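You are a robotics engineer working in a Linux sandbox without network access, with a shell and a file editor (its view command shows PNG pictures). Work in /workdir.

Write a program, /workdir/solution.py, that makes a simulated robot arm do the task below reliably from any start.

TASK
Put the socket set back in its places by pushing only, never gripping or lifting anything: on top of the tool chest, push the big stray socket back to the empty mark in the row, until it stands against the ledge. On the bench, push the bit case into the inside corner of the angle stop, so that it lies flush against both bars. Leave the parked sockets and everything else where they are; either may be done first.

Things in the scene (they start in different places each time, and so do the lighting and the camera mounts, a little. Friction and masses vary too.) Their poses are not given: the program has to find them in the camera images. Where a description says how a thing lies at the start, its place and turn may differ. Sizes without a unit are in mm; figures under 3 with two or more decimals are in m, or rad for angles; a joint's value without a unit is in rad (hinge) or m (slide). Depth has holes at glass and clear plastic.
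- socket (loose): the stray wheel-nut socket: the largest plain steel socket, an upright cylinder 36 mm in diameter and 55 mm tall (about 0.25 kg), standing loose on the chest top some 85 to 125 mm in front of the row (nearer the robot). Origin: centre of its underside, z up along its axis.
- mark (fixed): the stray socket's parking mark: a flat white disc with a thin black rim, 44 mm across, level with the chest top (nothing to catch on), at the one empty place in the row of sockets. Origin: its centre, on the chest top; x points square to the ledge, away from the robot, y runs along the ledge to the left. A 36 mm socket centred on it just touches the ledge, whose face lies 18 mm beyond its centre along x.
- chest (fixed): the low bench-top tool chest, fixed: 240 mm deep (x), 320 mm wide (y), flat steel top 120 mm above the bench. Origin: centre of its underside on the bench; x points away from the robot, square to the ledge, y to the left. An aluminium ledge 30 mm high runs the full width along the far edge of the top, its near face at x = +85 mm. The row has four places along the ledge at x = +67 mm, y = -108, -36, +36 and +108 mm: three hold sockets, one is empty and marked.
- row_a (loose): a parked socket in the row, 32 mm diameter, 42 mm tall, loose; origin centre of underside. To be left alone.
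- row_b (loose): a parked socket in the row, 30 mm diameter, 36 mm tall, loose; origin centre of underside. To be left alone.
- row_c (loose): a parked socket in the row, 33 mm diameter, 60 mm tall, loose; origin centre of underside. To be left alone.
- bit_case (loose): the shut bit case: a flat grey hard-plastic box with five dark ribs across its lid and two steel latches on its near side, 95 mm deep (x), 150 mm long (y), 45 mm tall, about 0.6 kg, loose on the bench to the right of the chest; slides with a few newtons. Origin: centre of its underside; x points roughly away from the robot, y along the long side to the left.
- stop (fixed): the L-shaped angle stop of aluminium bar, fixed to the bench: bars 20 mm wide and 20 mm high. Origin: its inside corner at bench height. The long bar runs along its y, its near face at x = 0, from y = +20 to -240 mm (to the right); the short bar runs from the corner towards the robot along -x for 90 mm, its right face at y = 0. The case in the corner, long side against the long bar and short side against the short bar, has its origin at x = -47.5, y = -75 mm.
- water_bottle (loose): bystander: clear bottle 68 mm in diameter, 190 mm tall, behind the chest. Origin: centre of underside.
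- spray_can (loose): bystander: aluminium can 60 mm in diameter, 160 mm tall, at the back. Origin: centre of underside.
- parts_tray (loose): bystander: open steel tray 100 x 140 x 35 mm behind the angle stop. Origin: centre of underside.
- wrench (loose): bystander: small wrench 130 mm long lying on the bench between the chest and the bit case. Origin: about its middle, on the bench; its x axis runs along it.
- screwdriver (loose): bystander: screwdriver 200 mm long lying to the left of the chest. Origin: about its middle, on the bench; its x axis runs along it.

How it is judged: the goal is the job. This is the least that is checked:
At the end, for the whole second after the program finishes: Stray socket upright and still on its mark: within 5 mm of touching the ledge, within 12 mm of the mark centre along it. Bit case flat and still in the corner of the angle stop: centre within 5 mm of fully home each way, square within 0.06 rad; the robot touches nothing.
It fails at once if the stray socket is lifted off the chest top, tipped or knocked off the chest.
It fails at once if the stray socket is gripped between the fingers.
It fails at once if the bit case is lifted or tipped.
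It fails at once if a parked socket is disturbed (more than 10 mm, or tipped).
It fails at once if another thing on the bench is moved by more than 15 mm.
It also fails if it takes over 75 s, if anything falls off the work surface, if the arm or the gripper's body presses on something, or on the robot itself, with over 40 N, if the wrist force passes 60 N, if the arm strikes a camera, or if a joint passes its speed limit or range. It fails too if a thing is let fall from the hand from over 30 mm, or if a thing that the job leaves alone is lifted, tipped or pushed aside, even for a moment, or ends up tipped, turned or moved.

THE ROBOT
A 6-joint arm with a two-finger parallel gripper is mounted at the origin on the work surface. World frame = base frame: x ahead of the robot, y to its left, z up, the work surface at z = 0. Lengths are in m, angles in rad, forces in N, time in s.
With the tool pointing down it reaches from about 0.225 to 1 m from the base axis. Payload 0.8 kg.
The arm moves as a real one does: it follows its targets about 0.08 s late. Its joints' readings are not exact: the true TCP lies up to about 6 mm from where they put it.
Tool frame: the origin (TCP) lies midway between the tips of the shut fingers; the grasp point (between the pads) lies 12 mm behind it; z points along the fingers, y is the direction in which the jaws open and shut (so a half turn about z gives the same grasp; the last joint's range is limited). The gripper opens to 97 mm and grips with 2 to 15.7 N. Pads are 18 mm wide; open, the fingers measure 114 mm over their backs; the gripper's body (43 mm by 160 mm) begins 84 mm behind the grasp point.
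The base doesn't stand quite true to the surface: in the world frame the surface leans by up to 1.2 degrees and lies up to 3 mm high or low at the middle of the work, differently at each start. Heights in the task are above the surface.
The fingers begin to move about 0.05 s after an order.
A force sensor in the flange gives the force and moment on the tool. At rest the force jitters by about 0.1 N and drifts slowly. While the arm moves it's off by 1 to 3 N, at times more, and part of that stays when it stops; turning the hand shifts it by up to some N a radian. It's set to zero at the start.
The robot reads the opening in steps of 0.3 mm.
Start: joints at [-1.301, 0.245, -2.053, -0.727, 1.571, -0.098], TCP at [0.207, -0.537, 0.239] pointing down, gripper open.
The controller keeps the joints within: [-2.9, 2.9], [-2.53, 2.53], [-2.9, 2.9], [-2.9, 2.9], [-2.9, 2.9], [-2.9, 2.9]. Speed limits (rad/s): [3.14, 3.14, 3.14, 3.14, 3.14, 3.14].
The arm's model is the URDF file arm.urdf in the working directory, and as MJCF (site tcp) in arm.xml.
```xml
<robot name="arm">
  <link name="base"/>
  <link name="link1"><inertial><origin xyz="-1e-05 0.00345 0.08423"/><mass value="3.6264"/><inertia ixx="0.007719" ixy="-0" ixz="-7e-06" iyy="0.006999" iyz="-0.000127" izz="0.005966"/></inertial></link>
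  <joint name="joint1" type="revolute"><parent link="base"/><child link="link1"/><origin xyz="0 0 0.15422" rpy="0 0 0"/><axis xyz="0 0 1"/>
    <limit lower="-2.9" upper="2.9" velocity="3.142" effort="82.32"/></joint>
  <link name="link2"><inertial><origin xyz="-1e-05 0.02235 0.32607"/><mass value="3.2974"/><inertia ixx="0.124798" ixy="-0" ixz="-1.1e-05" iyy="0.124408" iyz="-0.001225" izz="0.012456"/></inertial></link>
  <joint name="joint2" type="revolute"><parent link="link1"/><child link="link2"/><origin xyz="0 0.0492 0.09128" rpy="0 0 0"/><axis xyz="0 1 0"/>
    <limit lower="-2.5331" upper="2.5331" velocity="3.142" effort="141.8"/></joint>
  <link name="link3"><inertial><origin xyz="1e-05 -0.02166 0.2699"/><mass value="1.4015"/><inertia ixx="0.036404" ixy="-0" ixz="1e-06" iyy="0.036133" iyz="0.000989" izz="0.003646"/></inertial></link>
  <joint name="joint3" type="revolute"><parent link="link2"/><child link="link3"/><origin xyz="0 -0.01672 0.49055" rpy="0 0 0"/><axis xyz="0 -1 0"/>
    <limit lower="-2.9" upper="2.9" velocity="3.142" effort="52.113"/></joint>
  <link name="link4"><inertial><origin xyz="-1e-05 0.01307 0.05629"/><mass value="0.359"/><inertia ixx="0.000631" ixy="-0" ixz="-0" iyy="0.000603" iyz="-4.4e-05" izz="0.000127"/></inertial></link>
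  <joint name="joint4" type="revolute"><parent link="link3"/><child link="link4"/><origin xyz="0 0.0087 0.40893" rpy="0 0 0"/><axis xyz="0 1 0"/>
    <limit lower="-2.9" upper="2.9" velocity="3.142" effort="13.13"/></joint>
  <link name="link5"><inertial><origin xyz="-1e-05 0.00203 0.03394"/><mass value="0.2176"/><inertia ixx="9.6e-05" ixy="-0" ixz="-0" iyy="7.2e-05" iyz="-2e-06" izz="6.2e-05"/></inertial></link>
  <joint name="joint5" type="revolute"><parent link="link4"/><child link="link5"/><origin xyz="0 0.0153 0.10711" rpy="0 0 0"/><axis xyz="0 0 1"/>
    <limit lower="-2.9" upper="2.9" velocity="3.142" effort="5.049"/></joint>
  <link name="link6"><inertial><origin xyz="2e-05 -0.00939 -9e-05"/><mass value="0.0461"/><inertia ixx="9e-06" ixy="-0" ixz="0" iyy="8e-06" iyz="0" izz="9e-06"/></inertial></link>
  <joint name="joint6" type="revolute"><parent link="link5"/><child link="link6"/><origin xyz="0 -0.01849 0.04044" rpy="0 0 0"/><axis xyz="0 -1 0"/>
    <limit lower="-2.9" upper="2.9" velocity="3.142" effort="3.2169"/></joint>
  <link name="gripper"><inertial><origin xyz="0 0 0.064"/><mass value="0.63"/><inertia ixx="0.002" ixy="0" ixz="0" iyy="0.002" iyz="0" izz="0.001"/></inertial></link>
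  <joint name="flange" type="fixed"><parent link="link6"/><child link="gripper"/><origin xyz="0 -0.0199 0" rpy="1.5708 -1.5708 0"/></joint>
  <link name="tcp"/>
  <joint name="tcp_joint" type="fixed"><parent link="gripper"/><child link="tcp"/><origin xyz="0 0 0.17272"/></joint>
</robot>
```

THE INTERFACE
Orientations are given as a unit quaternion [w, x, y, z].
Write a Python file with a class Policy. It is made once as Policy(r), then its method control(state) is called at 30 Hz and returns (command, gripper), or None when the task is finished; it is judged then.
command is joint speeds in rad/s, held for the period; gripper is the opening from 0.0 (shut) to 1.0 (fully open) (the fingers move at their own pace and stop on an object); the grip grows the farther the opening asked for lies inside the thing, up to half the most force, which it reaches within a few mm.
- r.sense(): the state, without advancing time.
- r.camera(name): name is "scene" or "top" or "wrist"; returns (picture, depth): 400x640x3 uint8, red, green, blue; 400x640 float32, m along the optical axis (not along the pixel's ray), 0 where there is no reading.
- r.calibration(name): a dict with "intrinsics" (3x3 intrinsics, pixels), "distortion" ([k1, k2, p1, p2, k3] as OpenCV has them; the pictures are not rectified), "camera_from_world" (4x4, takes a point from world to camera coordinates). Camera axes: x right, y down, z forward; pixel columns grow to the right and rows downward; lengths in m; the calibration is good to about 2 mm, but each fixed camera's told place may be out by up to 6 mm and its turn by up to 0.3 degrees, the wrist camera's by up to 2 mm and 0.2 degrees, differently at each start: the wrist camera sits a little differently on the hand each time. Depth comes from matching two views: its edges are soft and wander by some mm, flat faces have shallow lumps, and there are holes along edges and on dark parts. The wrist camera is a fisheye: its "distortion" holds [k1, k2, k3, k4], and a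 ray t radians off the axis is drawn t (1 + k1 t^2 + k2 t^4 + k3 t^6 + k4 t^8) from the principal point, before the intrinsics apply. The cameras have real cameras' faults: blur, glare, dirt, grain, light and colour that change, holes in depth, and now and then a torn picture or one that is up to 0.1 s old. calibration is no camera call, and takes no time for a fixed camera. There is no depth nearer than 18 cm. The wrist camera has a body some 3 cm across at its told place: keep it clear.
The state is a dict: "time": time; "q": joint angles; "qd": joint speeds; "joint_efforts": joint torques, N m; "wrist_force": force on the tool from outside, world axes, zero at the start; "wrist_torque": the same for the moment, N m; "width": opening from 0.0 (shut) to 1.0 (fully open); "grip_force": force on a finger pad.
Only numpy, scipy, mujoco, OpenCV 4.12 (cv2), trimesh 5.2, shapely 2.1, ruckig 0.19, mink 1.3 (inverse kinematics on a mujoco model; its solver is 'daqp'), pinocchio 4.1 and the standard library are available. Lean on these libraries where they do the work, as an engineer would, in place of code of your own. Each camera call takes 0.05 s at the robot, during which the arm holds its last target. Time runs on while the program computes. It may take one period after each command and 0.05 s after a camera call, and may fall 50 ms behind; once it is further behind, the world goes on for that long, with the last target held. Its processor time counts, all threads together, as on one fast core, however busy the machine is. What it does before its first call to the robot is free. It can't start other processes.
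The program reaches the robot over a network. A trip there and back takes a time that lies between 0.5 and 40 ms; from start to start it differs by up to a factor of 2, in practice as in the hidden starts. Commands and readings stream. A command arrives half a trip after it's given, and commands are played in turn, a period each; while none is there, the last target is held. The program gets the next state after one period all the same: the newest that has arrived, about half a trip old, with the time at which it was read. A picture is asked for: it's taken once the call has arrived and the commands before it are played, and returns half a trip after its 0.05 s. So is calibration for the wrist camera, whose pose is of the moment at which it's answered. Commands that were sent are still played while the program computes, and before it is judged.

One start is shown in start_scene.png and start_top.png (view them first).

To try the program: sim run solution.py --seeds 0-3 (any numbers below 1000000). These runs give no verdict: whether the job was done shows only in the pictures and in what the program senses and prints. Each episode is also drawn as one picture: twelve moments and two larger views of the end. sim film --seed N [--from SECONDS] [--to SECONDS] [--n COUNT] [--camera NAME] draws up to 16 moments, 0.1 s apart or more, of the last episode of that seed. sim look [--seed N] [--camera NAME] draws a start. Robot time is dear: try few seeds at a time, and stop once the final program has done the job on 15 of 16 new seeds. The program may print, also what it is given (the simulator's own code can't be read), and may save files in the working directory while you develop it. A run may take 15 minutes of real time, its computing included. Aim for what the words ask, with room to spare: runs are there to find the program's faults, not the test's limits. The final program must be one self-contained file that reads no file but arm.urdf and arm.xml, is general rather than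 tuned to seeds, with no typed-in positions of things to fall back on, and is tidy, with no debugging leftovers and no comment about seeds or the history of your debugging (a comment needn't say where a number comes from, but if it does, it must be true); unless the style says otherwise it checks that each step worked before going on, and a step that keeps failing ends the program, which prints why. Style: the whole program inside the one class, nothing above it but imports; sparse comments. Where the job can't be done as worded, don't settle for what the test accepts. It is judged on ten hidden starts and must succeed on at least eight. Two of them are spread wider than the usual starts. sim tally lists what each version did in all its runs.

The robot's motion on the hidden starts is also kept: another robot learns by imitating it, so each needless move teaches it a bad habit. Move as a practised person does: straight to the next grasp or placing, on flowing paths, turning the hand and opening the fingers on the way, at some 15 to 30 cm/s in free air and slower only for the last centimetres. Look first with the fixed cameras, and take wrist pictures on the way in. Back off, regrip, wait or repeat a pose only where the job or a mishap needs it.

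View /workdir/start_scene.png

View /workdir/start_top.png

```bash
cd /workdir; ls -la; cat arm.xml; sim --help; nproc
```

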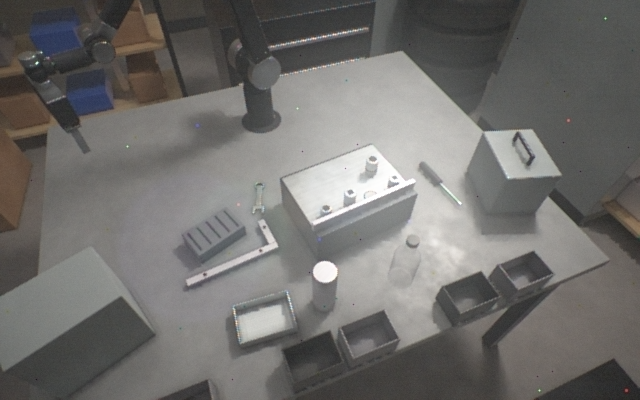

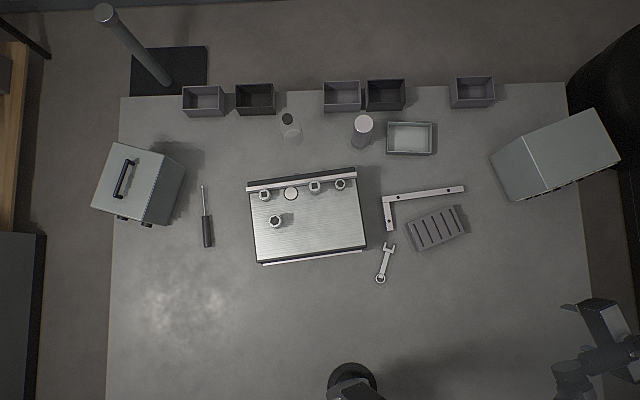

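```text
total 688
drwxr-xr-x  3 agent agent   4096 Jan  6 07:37 .
drwxr-xr-x 23 root  root    4096 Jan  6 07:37 ..
-rw-r--r--  1 agent agent   3025 Jan  1  1970 arm.urdf
-rw-r--r--  1 agent agent   2066 Jan  1  1970 arm.xml
drwxr-xr-x  2 agent agent   4096 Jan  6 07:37 pics
-rw-r--r--  1 agent agent 332581 Jan  1  1970 start_scene.png
-rw-r--r--  1 agent agent 347365 Jan  1  1970 start_top.png
<mujoco model="arm">
  <compiler angle="radian" eulerseq="XYZ"/>
  <worldbody>
    <body name="link1" pos="0 0 0.15422" euler="0 0 0">
      <joint name="joint1" axis="0 0 1" range="-2.9 2.9" armature="1.65"/>
      <inertial pos="-1e-05 0.00345 0.08423" mass="3.6264" fullinertia="0.007719 0.006999 0.005966 -0 -7e-06 -0.000127"/>
      <body name="link2" pos="0 0.0492 0.09128" euler="0 0 0">
        <joint name="joint2" axis="0 1 0" range="-2.5331 2.5331" armature="4.02"/>
        <inertial pos="-1e-05 0.02235 0.32607" mass="3.2974" fullinertia="0.124798 0.124408 0.012456 -0 -1.1e-05 -0.001225"/>
        <body name="link3" pos="0 -0.01672 0.49055" euler="0 0 0">
          <joint name="joint3" axis="0 -1 0" range="-2.9 2.9" armature="0.861"/>
          <inertial pos="1e-05 -0.02166 0.2699" mass="1.4015" fullinertia="0.036404 0.036133 0.003646 -0 1e-06 0.000989"/>
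          <body name="link4" pos="0 0.0087 0.40893" euler="0 0 0">
            <joint name="joint4" axis="0 1 0" range="-2.9 2.9" armature="0.103"/>
            <inertial pos="-1e-05 0.01307 0.05629" mass="0.359" fullinertia="0.000631 0.000603 0.000127 -0 -0 -4.4e-05"/>
            <body name="link5" pos="0 0.0153 0.10711" euler="0 0 0">
              <joint name="joint5" axis="0 0 1" range="-2.9 2.9" armature="0.012"/>
              <inertial pos="-1e-05 0.00203 0.03394" mass="0.2176" fullinertia="9.6e-05 7.2e-05 6.2e-05 -0 -0 -2e-06"/>
              <body name="link6" pos="0 -0.01849 0.04044" euler="0 0 0">
                <joint name="joint6" axis="0 -1 0" range="-2.9 2.9" armature="0.00462"/>
                <inertial pos="2e-05 -0.00939 -9e-05" mass="0.0461" fullinertia="9e-06 8e-06 9e-06 -0 0 0"/>
                <body name="gripper" pos="0 -0.0199 0" euler="1.5708 -1.5708 0">
                  <inertial pos="0 0 0.064" mass="0.63" diaginertia="0.002 0.002 0.001"/>
                  <site name="tcp" pos="0 0 0.17272"/>
                </body>
              </body>
            </body>
          </body>
        </body>
      </body>
    </body>
  </worldbody>
</mujoco>usage: sim [-h] {run,look,film,tally} ...

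positional arguments:
  {run,look,film,tally}

options:
  -h, --help            show this help message and exit
4
```

```bash
cd /workdir; sim run --help; sim look --help; sim film --help; sim tally; ls pics; python -c "import matplotlib; print(matplotlib.__version__)"; python --version
cat > grab.py <<'E'
import numpy as np, pickle, time, os
class Policy:
    def __init__(s,r):
        s.r=r
        d={'state':r.sense()}
        for n in ('scene','top','wrist'):
            d[n]=[r.camera(n) for _ in range(3)]
            d[n+'_cal']=r.calibration(n)
        os.makedirs('/workdir/data',exist_ok=True)
        f='/workdir/data/g_%d.pkl'%time.time_ns()
        pickle.dump(d,open(f,'wb'))
        print(f,d['state'],[d[n+'_cal'] for n in ('scene','top','wrist')])
    def control(s,st): return None
E
sim run grab.py --seeds 0-0
```

```text
usage: sim run [-h] [--seeds SEEDS] [--film] program

positional arguments:
  program

options:
  -h, --help     show this help message and exit
  --seeds SEEDS
  --film
usage: sim look [-h] [--seed SEED] [--camera CAMERA]

options:
  -h, --help       show this help message and exit
  --seed SEED
  --camera CAMERA
usage: sim film [-h] [--seed SEED] [--from START] [--to STOP] [--n N]
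                [--camera CAMERA]

options:
  -h, --help       show this help message and exit
  --seed SEED
  --from START
  --to STOP
  --n N
  --camera CAMERA
no runs yet
Python 3.13.15
seed 0: ran (1.76 s)
  peaks (forces smoothed over 0.04 s; joint_speed as a share of its limit): {'wrist_N': 0.02, 'joint_speed': 0.0}
  printed:
    /workdir/data/g_1799221086539208551.pkl {'time': 0.0, 'q': array([-1.30139791,  0.24578596, -2.05320794, -0.72615466,  1.57080242,
           -0.09840565]), 'qd': array([ 3.61699520e-04, -2.45195222e-05, -1.14726233e-03,  3.54862836e-04,
           -7.72137683e-04, -2.86895064e-04]), 'joint_efforts': array([-6.01300456e-02, -1.34013782e+01,  1.01922606e+01, -1.51190110e+00,
           -3.31487004e-03,  3.74619852e-03]), 'wrist_force': array([0., 0., 0.]), 'wrist_torque': array([-3.43765761e-05, -4.83689408e-04,  2.92588753e-04]), 'grip_force': 0.0, 'width': 0.9986743993371995} [{'intrinsics': array([[386.82,   0.  , 320.83],
           [  0.  , 386.19, 200.46],
           [  0.  ,   0.  ,   1.  ]]), 'distortion': array([0., 0., 0., 0., 0.]), 'camera_from_world': array([[ 0.41895204,  0.90791062,  0.01332313, -0.27589008],
           [ 0.73256725, -0.32929827, -0.59574145, -0.32231884],
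           [-0.5364927 ,  0.25934718, -0.80306576,  1.45261041],
           [ 0.        ,  0.        ,  0.        ,  1.        ]])}, {'intrinsics': array([[385.01666667,   0.        , 322.54444444],
           [  0.        , 385.13333333, 201.27222222],
           [  0.        ,   0.        ,   1.        ]]), 'distortion': array([ 5.900e-03, -4.444e-02, -1.500e-04, -7.000e-05,  3.001e-02]), 'camera_from_world': array([[-0.00731436, -0.99993032, -0.0092661 ,  0.04271797],
           [-0.9871389 ,  0.00870003, -0.15962803,  0.56154726],
           [ 0.15969752,  0.00797935, -0.98713375,  1.14998059],
           [ 0.        ,  0.        ,  0.        ,  1.        ]])}, {'intrinsics': array([[299.088,   0.   , 316.976],
           [  0.   , 299.176, 233.46 ],
           [  0.   ,   0.   ,   1.   ]]), 'distortion': array([-0.02293,  0.00081, -0.00123, -0.00019]), 'camera_from_world': array([[-0.93320154, -0.35935175, -0.00109971, -0.02187362],
           [-0.34860041,  0.90452986,  0.2455677 ,  0.52552571],
           [-0.08725046,  0.22954751, -0.96937882,  0.53544769],
           [ 0.        ,  0.        ,  0.        ,  1.        ]])}]
1 run
Traceback (most recent call last):
  File "<string>", line 1, in <module>
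    import matplotlib; print(matplotlib.__version__)
    ^^^^^^^^^^^^^^^^^
ModuleNotFoundError: No module named 'matplotlib'
```

```bash
cd /workdir; sim run grab.py --seeds 1-9 | grep -E "seed|pkl" | cut -c1-80; ls data pics; i=0; for f in data/g_*; do mv $f data/s$i.pkl; i=$((i+1)); done
cat > v.py <<'E'
import pickle,numpy as np,cv2
ims=[]
for i in range(10):
    d=pickle.load(open(f'data/s{i}.pkl','rb'))
    ims.append(d['top'][0][0][...,::-1])
    print([np.round(np.linalg.inv(d[n+'_cal']['camera_from_world'])[:3,3],3) for n in('scene','top','wrist')])
cv2.imwrite('o.png',np.vstack([np.hstack(ims[i:i+3]) for i in (1,4,7)]))
d=pickle.load(open(f'data/s0.pkl','rb'))
o=[]
for n in('scene','top','wrist'):
    p,z=d[n][0]
    c=cv2.applyColorMap(np.uint8((z*1000)%256),cv2.COLORMAP_JET);c[z==0]=0
    o.append(np.hstack([p[...,::-1],c]))
cv2.imwrite('o2.png',np.vstack(o))
E
python v.py
```

View /workdir/o.png

View /workdir/o2.png

```text
seed 1: ran (1.76 s)
    /workdir/data/g_1799221101431759483.pkl {'time': 0.0, 'q': array([-1.3014138
seed 2: ran (1.76 s)
    /workdir/data/g_1799221101345837818.pkl {'time': 0.0, 'q': array([-1.3013871
seed 3: ran (1.76 s)
    /workdir/data/g_1799221101310814530.pkl {'time': 0.0, 'q': array([-1.3013802
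seed 4: ran (1.76 s)
    /workdir/data/g_1799221101242588955.pkl {'time': 0.0, 'q': array([-1.3014104
seed 5: ran (1.76 s)
    /workdir/data/g_1799221107393430628.pkl {'time': 0.0, 'q': array([-1.3013913
seed 6: ran (1.76 s)
    /workdir/data/g_1799221107530834980.pkl {'time': 0.0, 'q': array([-1.3014129
seed 7: ran (1.76 s)
    /workdir/data/g_1799221107392514688.pkl {'time': 0.0, 'q': array([-1.3013871
seed 8: ran (1.76 s)
    /workdir/data/g_1799221107678301071.pkl {'time': 0.0, 'q': array([-1.3014061
seed 9: ran (1.76 s)
    /workdir/data/g_1799221111881498700.pkl {'time': 0.0, 'q': array([-1.3014107
data:
g_1799221086539208551.pkl
g_1799221101242588955.pkl
g_1799221101310814530.pkl
g_1799221101345837818.pkl
g_1799221101431759483.pkl
g_1799221107392514688.pkl
g_1799221107393430628.pkl
g_1799221107530834980.pkl
g_1799221107678301071.pkl
g_1799221111881498700.pkl

pics:
[array([ 1.131, -0.232,  0.978]), array([0.371, 0.029, 1.225]), array([ 0.21 , -0.606,  0.39 ])]
[array([ 1.158, -0.202,  0.962]), array([0.369, 0.044, 1.252]), array([ 0.209, -0.606,  0.39 ])]
[array([ 1.13 , -0.236,  0.974]), array([0.353, 0.046, 1.244]), array([ 0.21 , -0.606,  0.39 ])]
[array([ 1.147, -0.229,  0.962]), array([0.36 , 0.052, 1.248]), array([ 0.21 , -0.606,  0.39 ])]
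[array([ 1.149, -0.242,  0.931]), array([0.374, 0.054, 1.247]), array([ 0.209, -0.606,  0.39 ])]
[array([ 1.116, -0.254,  0.942]), array([0.338, 0.024, 1.227]), array([ 0.21 , -0.606,  0.39 ])]
[array([ 1.137, -0.25 ,  0.959]), array([0.363, 0.043, 1.234]), array([ 0.21 , -0.606,  0.39 ])]
[array([ 1.146, -0.231,  0.964]), array([0.408, 0.034, 1.242]), array([ 0.209, -0.606,  0.39 ])]
[array([ 1.17 , -0.221,  0.935]), array([0.394, 0.063, 1.24 ]), array([ 0.21 , -0.606,  0.39 ])]
[array([ 1.151, -0.208,  0.945]), array([0.38 , 0.061, 1.25 ]), array([ 0.209, -0.606,  0.39 ])]
```

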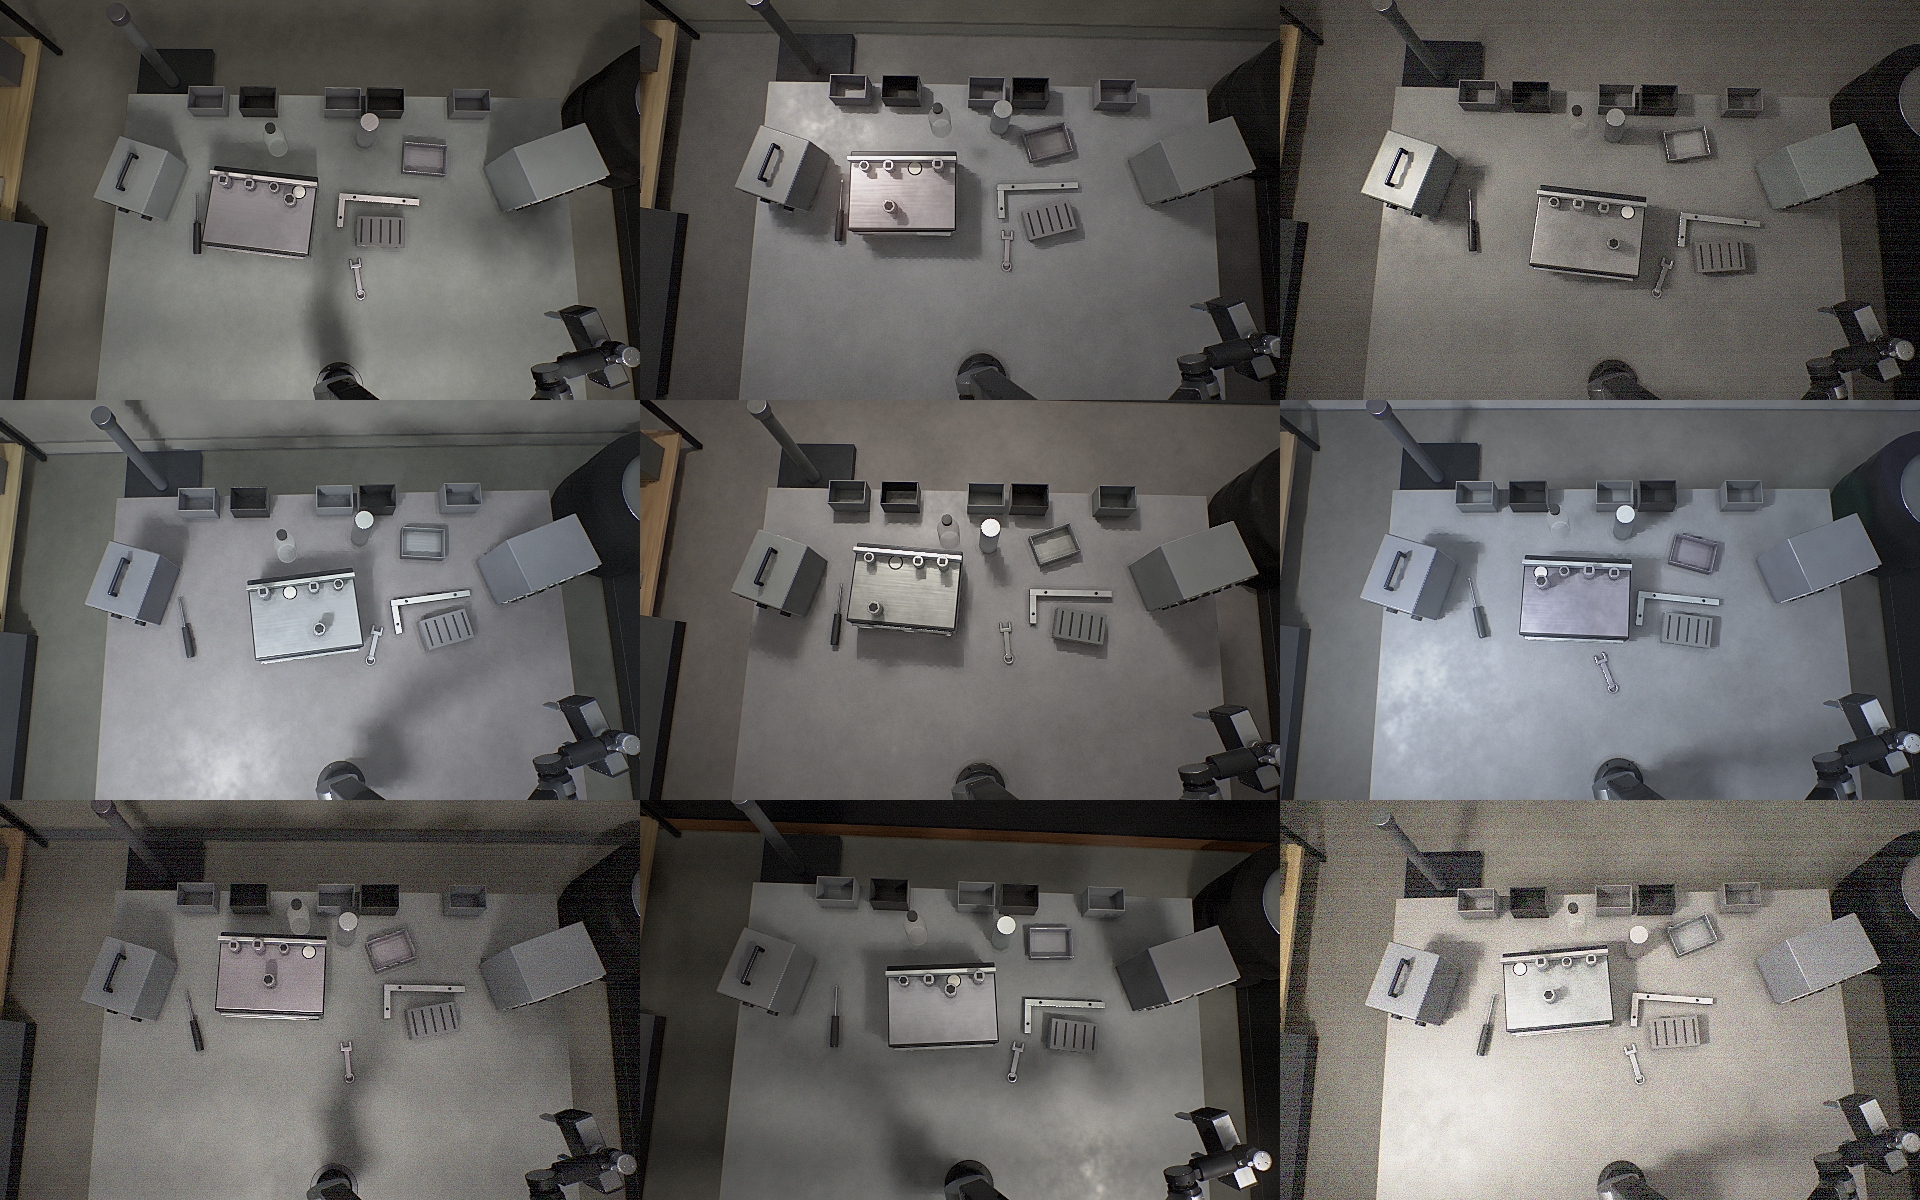

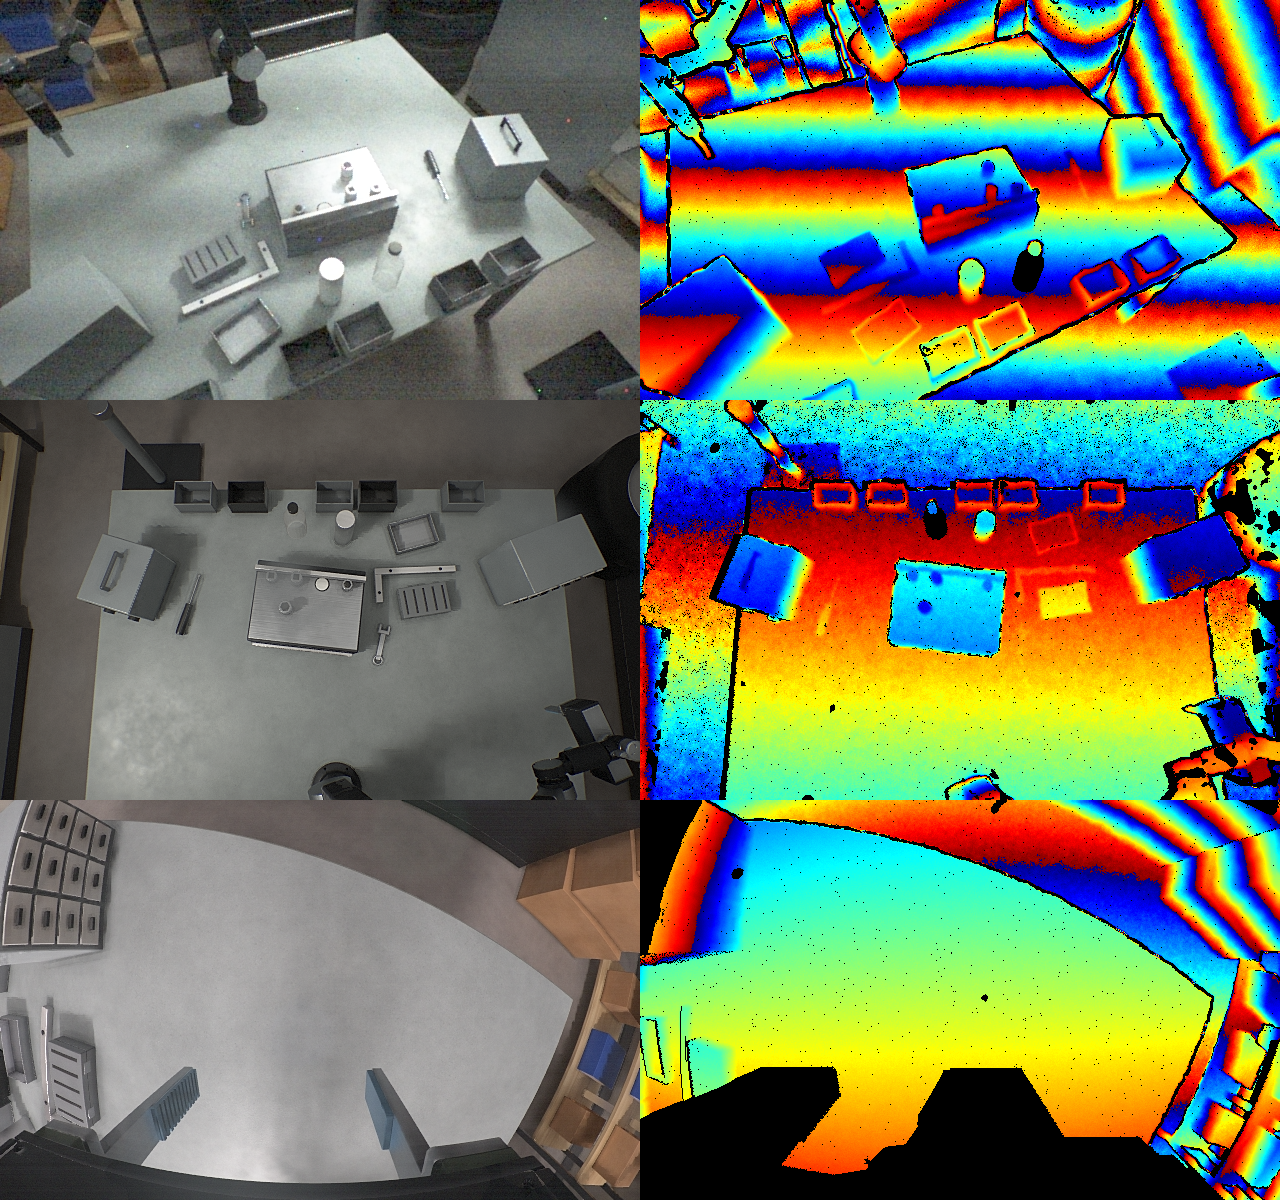

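```bash
cd /workdir; cat > v.py <<'E'
import pickle,numpy as np,cv2
def cloud(z,c,fish=False):
    K=c['intrinsics'];u,v=np.meshgrid(np.arange(640.),np.arange(400.))
    p=np.stack([u,v],-1).reshape(-1,1,2)
    n=(cv2.fisheye.undistortPoints(p,K,c['distortion']) if fish else cv2.undistortPoints(p,K,c['distortion'])).reshape(400,640,2)
    P=np.dstack([n*z[...,None],z]);T=np.linalg.inv(c['camera_from_world'])
    return P@T[:3,:3].T+T[:3,3]
if __name__=='__main__':
  o=[]
  for i in range(10):
    d=pickle.load(open(f'data/s{i}.pkl','rb'))
    for n in ('top','scene'):
        P=cloud(d[n][0][1],d[n+'_cal'])[d[n][0][1]>0]
        m=(P[:,0]>.2)&(P[:,0]<.8)&(abs(P[:,1])<.5)&(abs(P[:,2])<.02)
        Q=P[m]
        for k in (.008,.005,.004,.004):
            A=np.c_[Q[:,0]-.5,Q[:,1],np.ones(len(Q))];w=np.linalg.lstsq(A,Q[:,2],rcond=None)[0];r=Q[:,2]-A@w;Q=Q[abs(r)<k]
        print(i,n,np.round(w*1000,1),round(r.std()*1000,2))
    p,z=d['top'][0];P=cloud(z,d['top_cal']);h=P[...,2]
    c=cv2.applyColorMap(np.uint8(np.clip(h*1300+15,0,255)),cv2.COLORMAP_JET);c[z==0]=0
    o.append(cv2.resize(np.hstack([p[130:300,190:490,::-1],c[130:300,190:490]]),None,fx=3,fy=3,interpolation=cv2.INTER_CUBIC))
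  cv2.imwrite('o.png',np.vstack([o[1],o[6],o[8]]))
E
python v.py
```

View /workdir/o.png

```text
0 top [-0.4 12.5  7.6] 2.1
0 scene [-5.7 15.6  8.9] 1.98
1 top [-13.3  -3.7   0.5] 2.11
1 scene [-14.   -2.8   5.6] 1.94
2 top [19.   2.4  0.1] 2.11
2 scene [21.9  4.  -1.4] 1.94
3 top [ 6.9 14.2 -2.4] 2.11
3 scene [ 3.6 18.7 -5.2] 1.95
4 top [-17.    3.9   0.6] 2.11
4 scene [-15.5   1.3  -4.8] 1.91
5 top [13.8 15.   2.3] 2.11
5 scene [ 6.3 17.2  0.4] 1.93
6 top [-0.5 16.7 -3.6] 2.12
6 scene [-3.4 15.5  3. ] 1.94
7 top [-11.9  -0.9  10. ] 2.11
7 scene [-12.2   4.2   0.9] 1.99
8 top [-6.9 -0.7  4.3] 2.1
8 scene [-3.4 -5.2 -5.1] 1.93
9 top [-13.2  -7.3   3.7] 2.1
9 scene [-11.7  -3.2   1.9] 1.93
```

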